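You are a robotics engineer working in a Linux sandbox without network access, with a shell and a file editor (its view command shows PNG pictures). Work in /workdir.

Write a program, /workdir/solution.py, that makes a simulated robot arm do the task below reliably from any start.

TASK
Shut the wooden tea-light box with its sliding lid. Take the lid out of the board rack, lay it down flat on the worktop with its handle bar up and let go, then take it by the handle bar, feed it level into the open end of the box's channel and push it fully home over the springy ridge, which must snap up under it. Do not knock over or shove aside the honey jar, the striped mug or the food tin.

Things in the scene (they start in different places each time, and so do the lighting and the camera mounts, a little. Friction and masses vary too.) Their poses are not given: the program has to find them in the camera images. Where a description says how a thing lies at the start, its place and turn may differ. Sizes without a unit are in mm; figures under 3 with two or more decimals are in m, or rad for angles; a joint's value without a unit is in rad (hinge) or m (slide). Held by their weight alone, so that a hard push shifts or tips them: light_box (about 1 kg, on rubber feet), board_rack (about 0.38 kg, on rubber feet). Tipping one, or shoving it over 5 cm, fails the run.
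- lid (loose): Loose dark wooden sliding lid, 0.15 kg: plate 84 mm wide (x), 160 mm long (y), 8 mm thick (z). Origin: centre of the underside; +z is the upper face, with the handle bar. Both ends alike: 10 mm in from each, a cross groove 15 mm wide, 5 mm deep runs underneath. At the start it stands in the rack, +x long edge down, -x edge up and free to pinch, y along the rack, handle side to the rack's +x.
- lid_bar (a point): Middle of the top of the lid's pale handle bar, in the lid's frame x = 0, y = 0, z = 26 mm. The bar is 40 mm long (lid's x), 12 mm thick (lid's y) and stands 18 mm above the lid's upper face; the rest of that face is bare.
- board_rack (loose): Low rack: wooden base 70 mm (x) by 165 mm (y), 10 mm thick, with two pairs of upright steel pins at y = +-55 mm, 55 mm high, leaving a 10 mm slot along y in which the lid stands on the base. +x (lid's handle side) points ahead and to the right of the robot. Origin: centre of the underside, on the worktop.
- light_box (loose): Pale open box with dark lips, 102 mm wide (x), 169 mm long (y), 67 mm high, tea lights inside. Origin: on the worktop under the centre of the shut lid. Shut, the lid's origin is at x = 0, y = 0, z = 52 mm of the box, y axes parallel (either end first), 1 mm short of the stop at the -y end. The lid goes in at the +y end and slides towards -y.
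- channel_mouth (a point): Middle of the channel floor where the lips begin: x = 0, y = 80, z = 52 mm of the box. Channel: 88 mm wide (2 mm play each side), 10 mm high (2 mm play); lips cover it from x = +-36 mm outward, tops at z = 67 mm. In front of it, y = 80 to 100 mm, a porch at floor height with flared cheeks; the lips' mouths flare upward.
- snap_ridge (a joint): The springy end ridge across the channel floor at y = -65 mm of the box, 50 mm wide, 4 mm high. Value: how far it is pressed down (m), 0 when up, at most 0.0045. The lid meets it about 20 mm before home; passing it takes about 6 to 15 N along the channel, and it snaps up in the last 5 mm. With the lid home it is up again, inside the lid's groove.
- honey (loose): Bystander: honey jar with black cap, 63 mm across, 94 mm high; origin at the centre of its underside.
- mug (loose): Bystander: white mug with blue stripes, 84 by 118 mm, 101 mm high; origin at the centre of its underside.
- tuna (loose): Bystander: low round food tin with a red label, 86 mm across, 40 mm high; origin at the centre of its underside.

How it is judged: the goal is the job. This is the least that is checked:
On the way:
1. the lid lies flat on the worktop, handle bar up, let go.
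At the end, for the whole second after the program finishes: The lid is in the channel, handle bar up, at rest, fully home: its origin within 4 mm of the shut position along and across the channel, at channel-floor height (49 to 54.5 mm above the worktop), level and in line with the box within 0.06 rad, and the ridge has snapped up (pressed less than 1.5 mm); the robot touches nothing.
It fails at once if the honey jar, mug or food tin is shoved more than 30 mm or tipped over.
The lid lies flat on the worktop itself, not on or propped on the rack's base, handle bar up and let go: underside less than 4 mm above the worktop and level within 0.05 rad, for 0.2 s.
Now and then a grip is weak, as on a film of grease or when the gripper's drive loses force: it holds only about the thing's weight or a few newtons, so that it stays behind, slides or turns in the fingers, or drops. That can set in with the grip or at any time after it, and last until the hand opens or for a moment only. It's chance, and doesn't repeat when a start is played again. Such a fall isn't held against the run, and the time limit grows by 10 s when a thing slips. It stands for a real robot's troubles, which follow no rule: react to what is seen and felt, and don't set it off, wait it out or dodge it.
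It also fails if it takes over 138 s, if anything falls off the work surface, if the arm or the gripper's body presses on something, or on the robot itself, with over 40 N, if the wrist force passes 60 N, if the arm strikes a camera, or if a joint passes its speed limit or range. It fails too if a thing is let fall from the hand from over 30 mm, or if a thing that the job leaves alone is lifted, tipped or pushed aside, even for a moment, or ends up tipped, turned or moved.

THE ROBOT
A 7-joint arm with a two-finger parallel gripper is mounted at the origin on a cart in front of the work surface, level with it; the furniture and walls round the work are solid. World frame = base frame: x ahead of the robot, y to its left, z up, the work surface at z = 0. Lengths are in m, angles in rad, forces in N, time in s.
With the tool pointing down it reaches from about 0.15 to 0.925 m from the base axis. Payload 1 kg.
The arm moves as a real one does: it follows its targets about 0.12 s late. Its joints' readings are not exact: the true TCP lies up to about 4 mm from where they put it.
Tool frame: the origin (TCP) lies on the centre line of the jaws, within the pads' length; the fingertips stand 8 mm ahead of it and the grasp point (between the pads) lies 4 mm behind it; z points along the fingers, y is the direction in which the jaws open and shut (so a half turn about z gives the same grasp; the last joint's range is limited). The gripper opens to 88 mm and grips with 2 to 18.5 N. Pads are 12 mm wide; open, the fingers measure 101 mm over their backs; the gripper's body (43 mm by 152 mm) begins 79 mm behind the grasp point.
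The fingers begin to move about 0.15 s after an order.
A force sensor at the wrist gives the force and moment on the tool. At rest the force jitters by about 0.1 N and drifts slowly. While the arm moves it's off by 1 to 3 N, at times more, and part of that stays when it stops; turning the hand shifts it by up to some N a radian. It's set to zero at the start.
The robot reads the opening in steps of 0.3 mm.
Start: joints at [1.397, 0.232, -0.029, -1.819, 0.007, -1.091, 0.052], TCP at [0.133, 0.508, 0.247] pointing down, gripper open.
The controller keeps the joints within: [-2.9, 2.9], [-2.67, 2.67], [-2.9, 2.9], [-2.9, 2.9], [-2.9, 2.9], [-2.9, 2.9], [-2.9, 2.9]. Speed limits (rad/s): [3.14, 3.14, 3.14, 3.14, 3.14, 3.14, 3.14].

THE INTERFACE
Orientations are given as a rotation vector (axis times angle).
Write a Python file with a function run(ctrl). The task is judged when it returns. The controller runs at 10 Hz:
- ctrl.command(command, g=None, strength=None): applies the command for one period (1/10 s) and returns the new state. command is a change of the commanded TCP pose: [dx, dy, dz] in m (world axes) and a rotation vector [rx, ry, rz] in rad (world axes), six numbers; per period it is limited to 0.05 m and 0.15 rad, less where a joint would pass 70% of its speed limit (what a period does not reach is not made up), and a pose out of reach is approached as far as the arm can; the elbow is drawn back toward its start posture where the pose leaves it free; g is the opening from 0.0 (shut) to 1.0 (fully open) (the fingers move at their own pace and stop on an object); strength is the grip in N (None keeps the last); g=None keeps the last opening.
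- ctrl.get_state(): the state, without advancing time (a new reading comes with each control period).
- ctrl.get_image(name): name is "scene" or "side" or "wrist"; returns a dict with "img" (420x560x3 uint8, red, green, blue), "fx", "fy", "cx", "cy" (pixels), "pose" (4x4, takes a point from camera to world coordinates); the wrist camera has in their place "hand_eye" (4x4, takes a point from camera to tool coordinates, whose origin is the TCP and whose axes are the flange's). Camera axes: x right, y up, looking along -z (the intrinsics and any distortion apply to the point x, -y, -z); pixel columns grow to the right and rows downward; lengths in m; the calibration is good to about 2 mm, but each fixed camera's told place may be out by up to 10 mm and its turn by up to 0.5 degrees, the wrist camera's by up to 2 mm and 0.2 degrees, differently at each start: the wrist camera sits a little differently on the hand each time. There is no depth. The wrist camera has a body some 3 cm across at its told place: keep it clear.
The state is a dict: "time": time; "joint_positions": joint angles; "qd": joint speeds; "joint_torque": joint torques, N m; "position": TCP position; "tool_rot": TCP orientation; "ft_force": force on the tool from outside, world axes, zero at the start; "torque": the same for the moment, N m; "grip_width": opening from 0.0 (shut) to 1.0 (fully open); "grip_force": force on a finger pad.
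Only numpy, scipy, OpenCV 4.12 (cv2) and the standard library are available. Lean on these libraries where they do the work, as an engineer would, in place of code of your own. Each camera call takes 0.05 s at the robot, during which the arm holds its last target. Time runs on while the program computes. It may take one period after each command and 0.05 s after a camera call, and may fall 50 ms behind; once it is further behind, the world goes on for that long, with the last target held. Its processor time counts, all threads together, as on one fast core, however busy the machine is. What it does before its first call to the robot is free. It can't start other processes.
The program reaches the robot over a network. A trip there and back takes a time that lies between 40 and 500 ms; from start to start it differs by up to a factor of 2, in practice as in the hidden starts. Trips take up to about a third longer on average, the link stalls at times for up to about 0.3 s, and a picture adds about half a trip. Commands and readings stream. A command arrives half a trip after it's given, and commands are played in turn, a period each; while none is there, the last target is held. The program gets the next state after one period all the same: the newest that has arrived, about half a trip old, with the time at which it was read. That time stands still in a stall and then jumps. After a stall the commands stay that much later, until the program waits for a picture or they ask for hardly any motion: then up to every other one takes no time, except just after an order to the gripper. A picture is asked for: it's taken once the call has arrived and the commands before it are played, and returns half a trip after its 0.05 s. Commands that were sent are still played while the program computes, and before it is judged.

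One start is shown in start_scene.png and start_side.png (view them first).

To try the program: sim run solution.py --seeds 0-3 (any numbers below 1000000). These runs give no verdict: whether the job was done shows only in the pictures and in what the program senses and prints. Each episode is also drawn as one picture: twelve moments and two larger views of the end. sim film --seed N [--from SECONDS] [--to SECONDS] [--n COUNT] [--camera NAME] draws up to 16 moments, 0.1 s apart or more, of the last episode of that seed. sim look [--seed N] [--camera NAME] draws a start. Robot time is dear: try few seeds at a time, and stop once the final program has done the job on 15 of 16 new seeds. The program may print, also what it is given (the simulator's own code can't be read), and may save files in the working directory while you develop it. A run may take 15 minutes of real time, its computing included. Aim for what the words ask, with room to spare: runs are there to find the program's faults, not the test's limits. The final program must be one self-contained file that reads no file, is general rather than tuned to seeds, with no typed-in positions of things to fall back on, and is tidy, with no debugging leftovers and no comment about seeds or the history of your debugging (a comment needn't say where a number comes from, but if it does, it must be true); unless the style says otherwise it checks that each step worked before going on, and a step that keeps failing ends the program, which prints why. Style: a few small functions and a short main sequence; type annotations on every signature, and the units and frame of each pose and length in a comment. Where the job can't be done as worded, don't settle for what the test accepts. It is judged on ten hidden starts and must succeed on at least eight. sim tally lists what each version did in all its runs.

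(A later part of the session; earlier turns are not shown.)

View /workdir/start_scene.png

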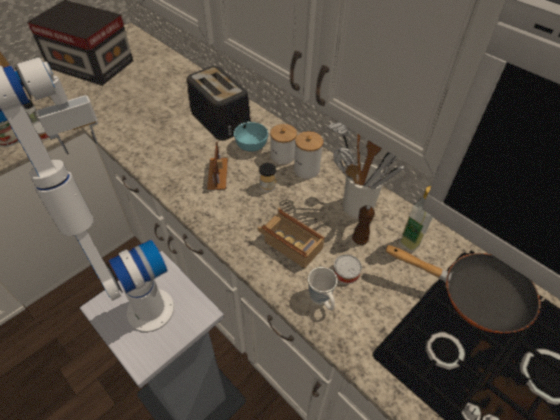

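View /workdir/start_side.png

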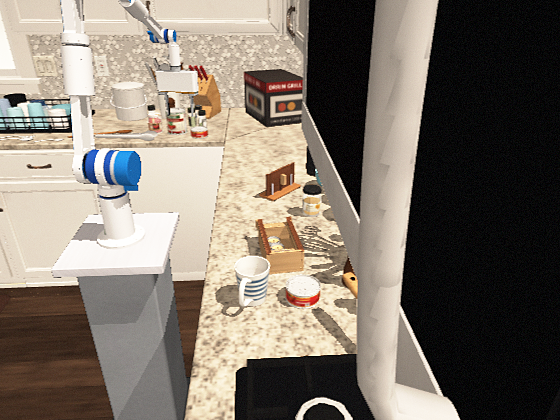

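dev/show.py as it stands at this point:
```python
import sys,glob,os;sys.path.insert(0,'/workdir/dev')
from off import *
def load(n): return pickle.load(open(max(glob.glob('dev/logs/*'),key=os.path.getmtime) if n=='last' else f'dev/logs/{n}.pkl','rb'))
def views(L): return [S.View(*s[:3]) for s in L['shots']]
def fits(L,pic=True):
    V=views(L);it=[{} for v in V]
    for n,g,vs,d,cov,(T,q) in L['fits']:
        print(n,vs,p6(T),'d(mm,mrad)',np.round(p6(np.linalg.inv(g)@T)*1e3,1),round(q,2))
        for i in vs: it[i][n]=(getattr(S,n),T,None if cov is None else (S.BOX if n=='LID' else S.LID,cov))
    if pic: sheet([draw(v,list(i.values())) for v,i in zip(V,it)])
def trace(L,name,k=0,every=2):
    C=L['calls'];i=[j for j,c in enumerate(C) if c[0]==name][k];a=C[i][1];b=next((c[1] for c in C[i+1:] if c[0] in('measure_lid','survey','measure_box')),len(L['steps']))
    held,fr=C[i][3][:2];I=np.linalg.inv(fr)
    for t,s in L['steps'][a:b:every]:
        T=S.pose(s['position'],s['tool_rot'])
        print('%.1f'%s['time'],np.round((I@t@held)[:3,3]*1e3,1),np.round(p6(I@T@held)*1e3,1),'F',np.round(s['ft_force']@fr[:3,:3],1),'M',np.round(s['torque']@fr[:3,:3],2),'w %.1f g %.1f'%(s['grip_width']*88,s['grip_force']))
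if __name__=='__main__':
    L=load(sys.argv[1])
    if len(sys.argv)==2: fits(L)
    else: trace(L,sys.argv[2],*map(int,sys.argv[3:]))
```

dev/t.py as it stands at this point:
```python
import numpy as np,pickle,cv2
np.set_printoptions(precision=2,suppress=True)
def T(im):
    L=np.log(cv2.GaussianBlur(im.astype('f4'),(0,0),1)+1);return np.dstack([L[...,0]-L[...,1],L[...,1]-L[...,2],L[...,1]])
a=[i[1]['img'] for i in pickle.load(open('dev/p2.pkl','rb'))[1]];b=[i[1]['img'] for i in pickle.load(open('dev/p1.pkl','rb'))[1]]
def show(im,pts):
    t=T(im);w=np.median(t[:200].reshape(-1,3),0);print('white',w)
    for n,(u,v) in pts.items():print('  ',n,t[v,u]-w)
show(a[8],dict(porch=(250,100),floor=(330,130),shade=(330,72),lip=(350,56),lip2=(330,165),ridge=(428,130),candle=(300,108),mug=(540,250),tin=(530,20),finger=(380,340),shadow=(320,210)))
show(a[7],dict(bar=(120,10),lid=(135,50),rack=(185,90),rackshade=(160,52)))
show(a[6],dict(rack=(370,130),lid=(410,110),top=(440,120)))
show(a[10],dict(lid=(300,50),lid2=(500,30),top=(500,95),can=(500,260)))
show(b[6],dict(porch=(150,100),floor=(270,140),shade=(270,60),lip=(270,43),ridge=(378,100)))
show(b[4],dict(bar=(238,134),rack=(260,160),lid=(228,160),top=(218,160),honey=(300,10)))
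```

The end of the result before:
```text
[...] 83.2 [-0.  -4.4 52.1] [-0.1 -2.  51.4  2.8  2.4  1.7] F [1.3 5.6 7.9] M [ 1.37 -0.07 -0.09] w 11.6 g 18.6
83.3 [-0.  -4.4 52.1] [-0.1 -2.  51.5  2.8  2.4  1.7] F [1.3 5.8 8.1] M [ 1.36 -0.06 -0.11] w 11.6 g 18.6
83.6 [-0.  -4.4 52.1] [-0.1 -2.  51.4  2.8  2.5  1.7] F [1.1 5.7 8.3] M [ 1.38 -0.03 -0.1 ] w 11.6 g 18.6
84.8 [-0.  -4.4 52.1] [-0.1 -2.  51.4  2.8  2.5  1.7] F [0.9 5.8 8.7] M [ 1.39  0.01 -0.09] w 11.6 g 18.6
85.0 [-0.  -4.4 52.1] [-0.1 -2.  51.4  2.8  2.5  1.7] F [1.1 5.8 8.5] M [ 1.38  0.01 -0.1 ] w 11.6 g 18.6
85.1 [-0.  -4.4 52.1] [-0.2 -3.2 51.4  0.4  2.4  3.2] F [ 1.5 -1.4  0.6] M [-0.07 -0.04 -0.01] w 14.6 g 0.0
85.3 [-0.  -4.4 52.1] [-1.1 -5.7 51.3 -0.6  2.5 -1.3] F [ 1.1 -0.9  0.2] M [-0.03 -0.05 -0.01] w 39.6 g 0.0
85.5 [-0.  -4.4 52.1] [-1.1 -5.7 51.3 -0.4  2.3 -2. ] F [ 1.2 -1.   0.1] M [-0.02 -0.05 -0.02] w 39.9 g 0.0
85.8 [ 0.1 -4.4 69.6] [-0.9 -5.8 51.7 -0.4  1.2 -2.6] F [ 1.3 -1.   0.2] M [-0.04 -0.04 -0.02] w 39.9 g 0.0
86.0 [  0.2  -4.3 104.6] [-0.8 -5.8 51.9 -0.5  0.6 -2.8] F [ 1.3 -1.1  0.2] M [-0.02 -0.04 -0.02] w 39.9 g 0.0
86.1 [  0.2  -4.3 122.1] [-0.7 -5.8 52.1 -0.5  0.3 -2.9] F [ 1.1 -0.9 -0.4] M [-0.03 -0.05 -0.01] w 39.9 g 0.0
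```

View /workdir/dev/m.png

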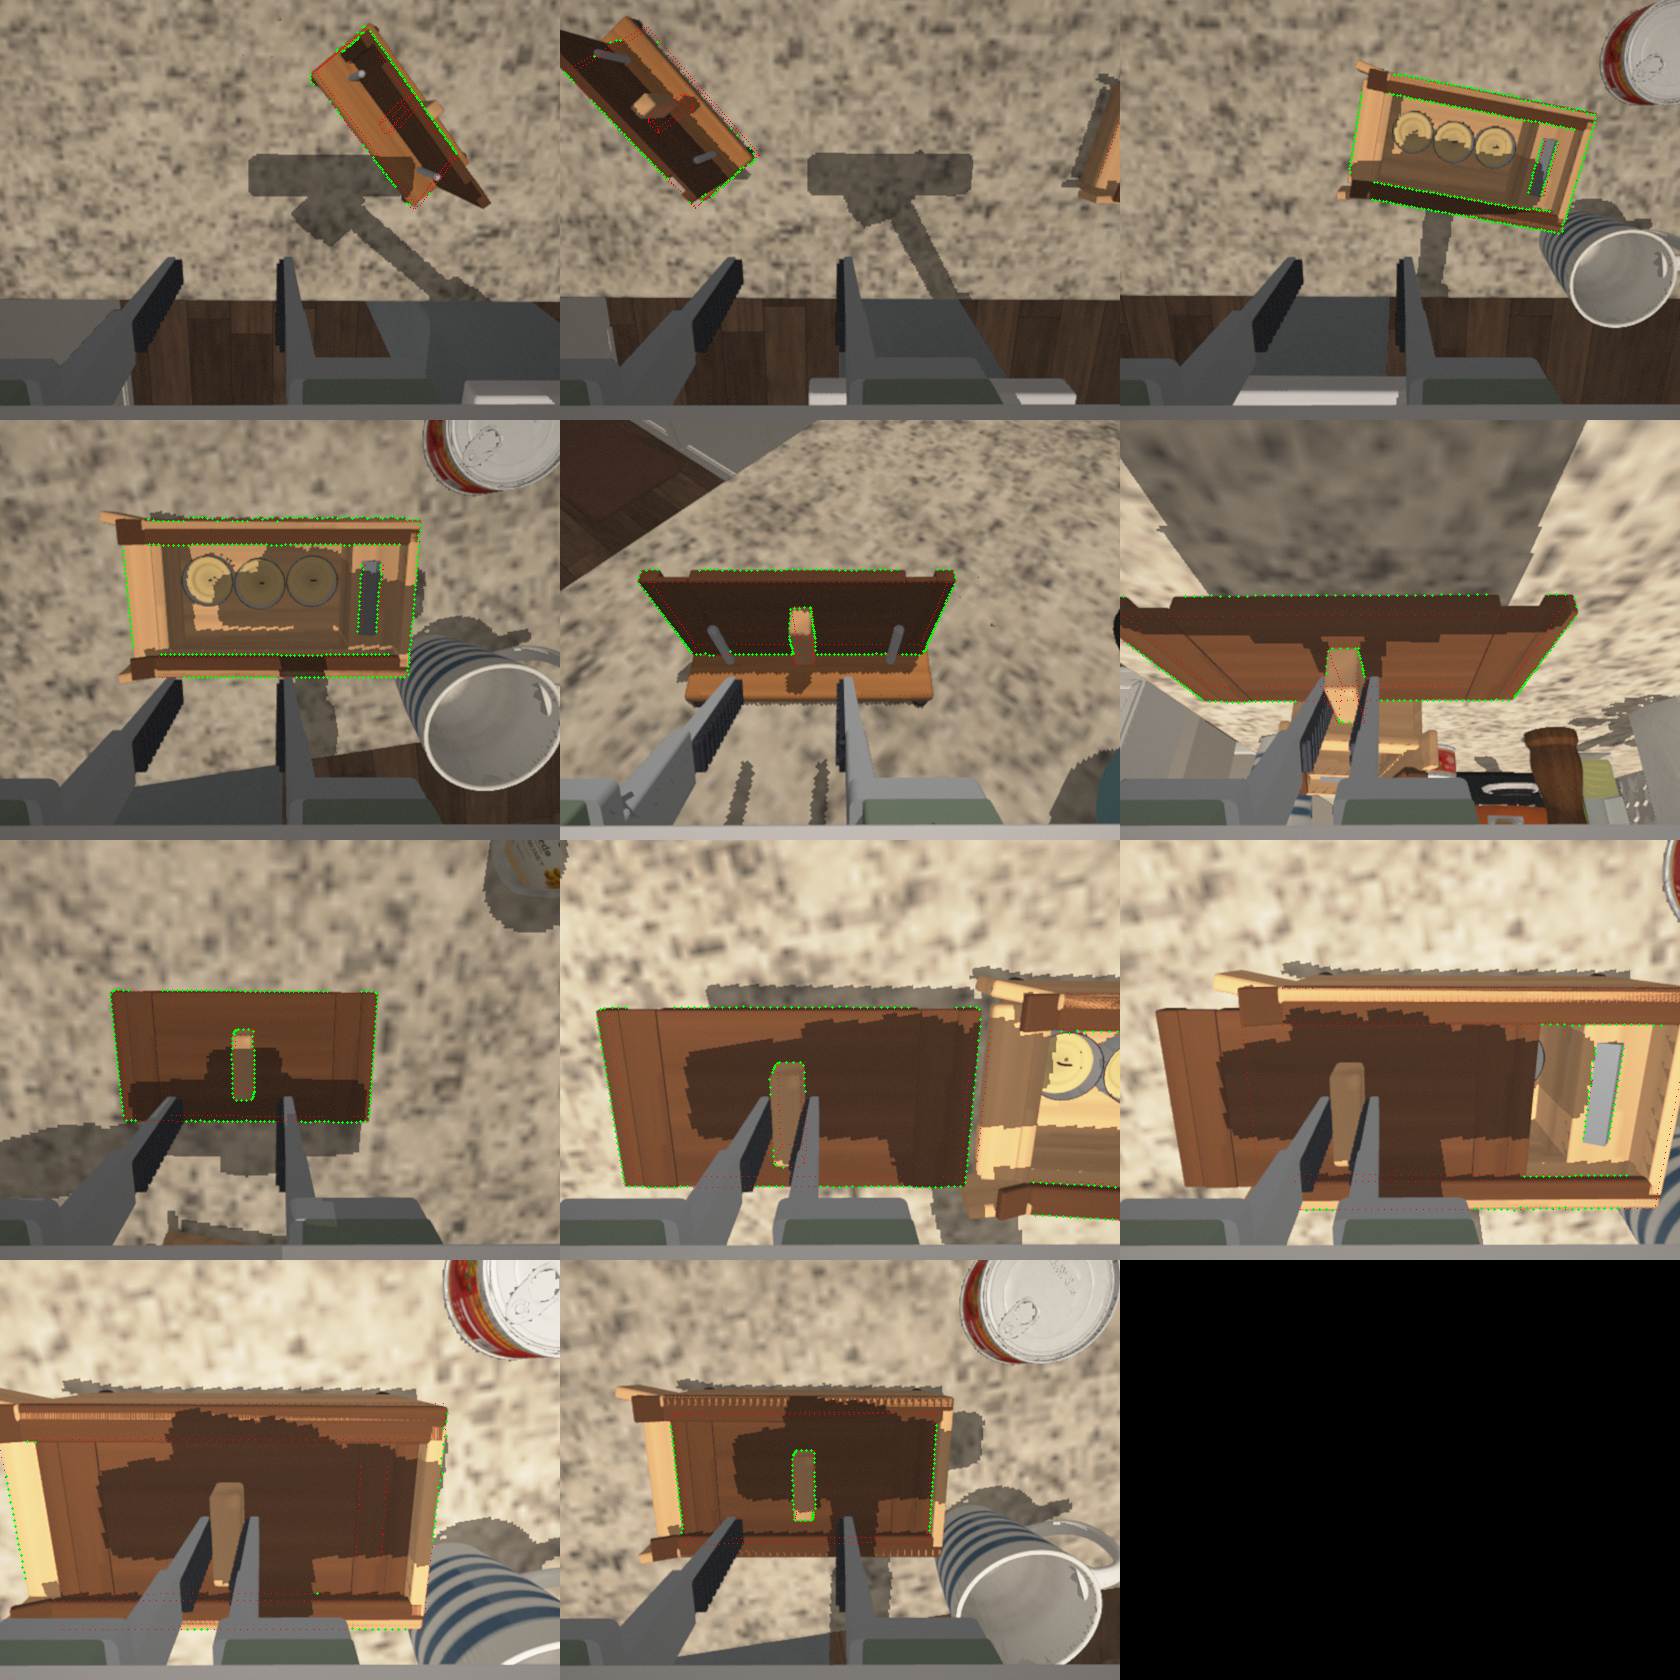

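```bash
cd /workdir; cat > dev/t.py <<'E'
import sys;sys.path.insert(0,'dev')
from show import *
L=load('27152766');V=views(L);out=[]
for n,g,vs,d,cov,(T,q) in L['fits']:
    if n=='BOX' and vs[0] in(7,8):
        for lab in(0,1): out.append(cv2.resize(draw(V[vs[0]],[(S.BOX,T,(S.LID,cov))],lab)[100:,320:],None,fx=2,fy=2,interpolation=cv2.INTER_NEAREST))
sheet(out,n=4)
v=V[7];print(v.tint[180:200,500].round(2));print(v.tint[335:385,500].round(2)[::2])
E
python3 dev/t.py
```

View /workdir/dev/m.png

```text
[[ 0.34  0.27 -0.88]
 [ 0.34  0.27 -0.86]
 [ 0.35  0.28 -0.87]
 [ 0.35  0.27 -0.86]
 [ 0.35  0.27 -0.86]
 [ 0.35  0.28 -0.86]
 [ 0.34  0.27 -0.85]
 [ 0.35  0.27 -0.87]
 [ 0.34  0.23 -0.87]
 [ 0.26  0.12 -0.81]
 [ 0.09 -0.04 -0.64]
 [-0.03 -0.11 -0.5 ]
 [-0.05 -0.09 -0.48]
 [ 0.02  0.07 -0.37]
 [ 0.05  0.24 -0.08]
 [ 0.01  0.29  0.13]
 [-0.02  0.28  0.18]
 [-0.02  0.27  0.18]
 [-0.02  0.26  0.18]
 [-0.01  0.26  0.17]]
[[ 0.17  0.19 -0.56]
 [ 0.17  0.18 -0.57]
 [ 0.18  0.18 -0.57]
 [ 0.17  0.18 -0.58]
 [ 0.17  0.18 -0.76]
 [ 0.26  0.13 -1.36]
 [ 0.3   0.17 -1.33]
 [ 0.35  0.23 -1.07]
 [ 0.36  0.24 -0.94]
 [ 0.37  0.23 -0.91]
 [ 0.37  0.24 -0.91]
 [ 0.36  0.26 -0.89]
 [ 0.35  0.27 -0.87]
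 [ 0.34  0.26 -0.86]
 [ 0.33  0.27 -0.88]
 [ 0.34  0.26 -0.89]
 [ 0.35  0.25 -0.89]
 [ 0.36  0.26 -0.9 ]
 [ 0.34  0.28 -0.88]
 [ 0.35  0.26 -0.89]
 [ 0.23  0.14 -0.66]
 [-0.    0.01  0.03]
 [-0.05 -0.02  0.17]
 [-0.05 -0.02  0.17]
 [-0.04 -0.02  0.15]]
```

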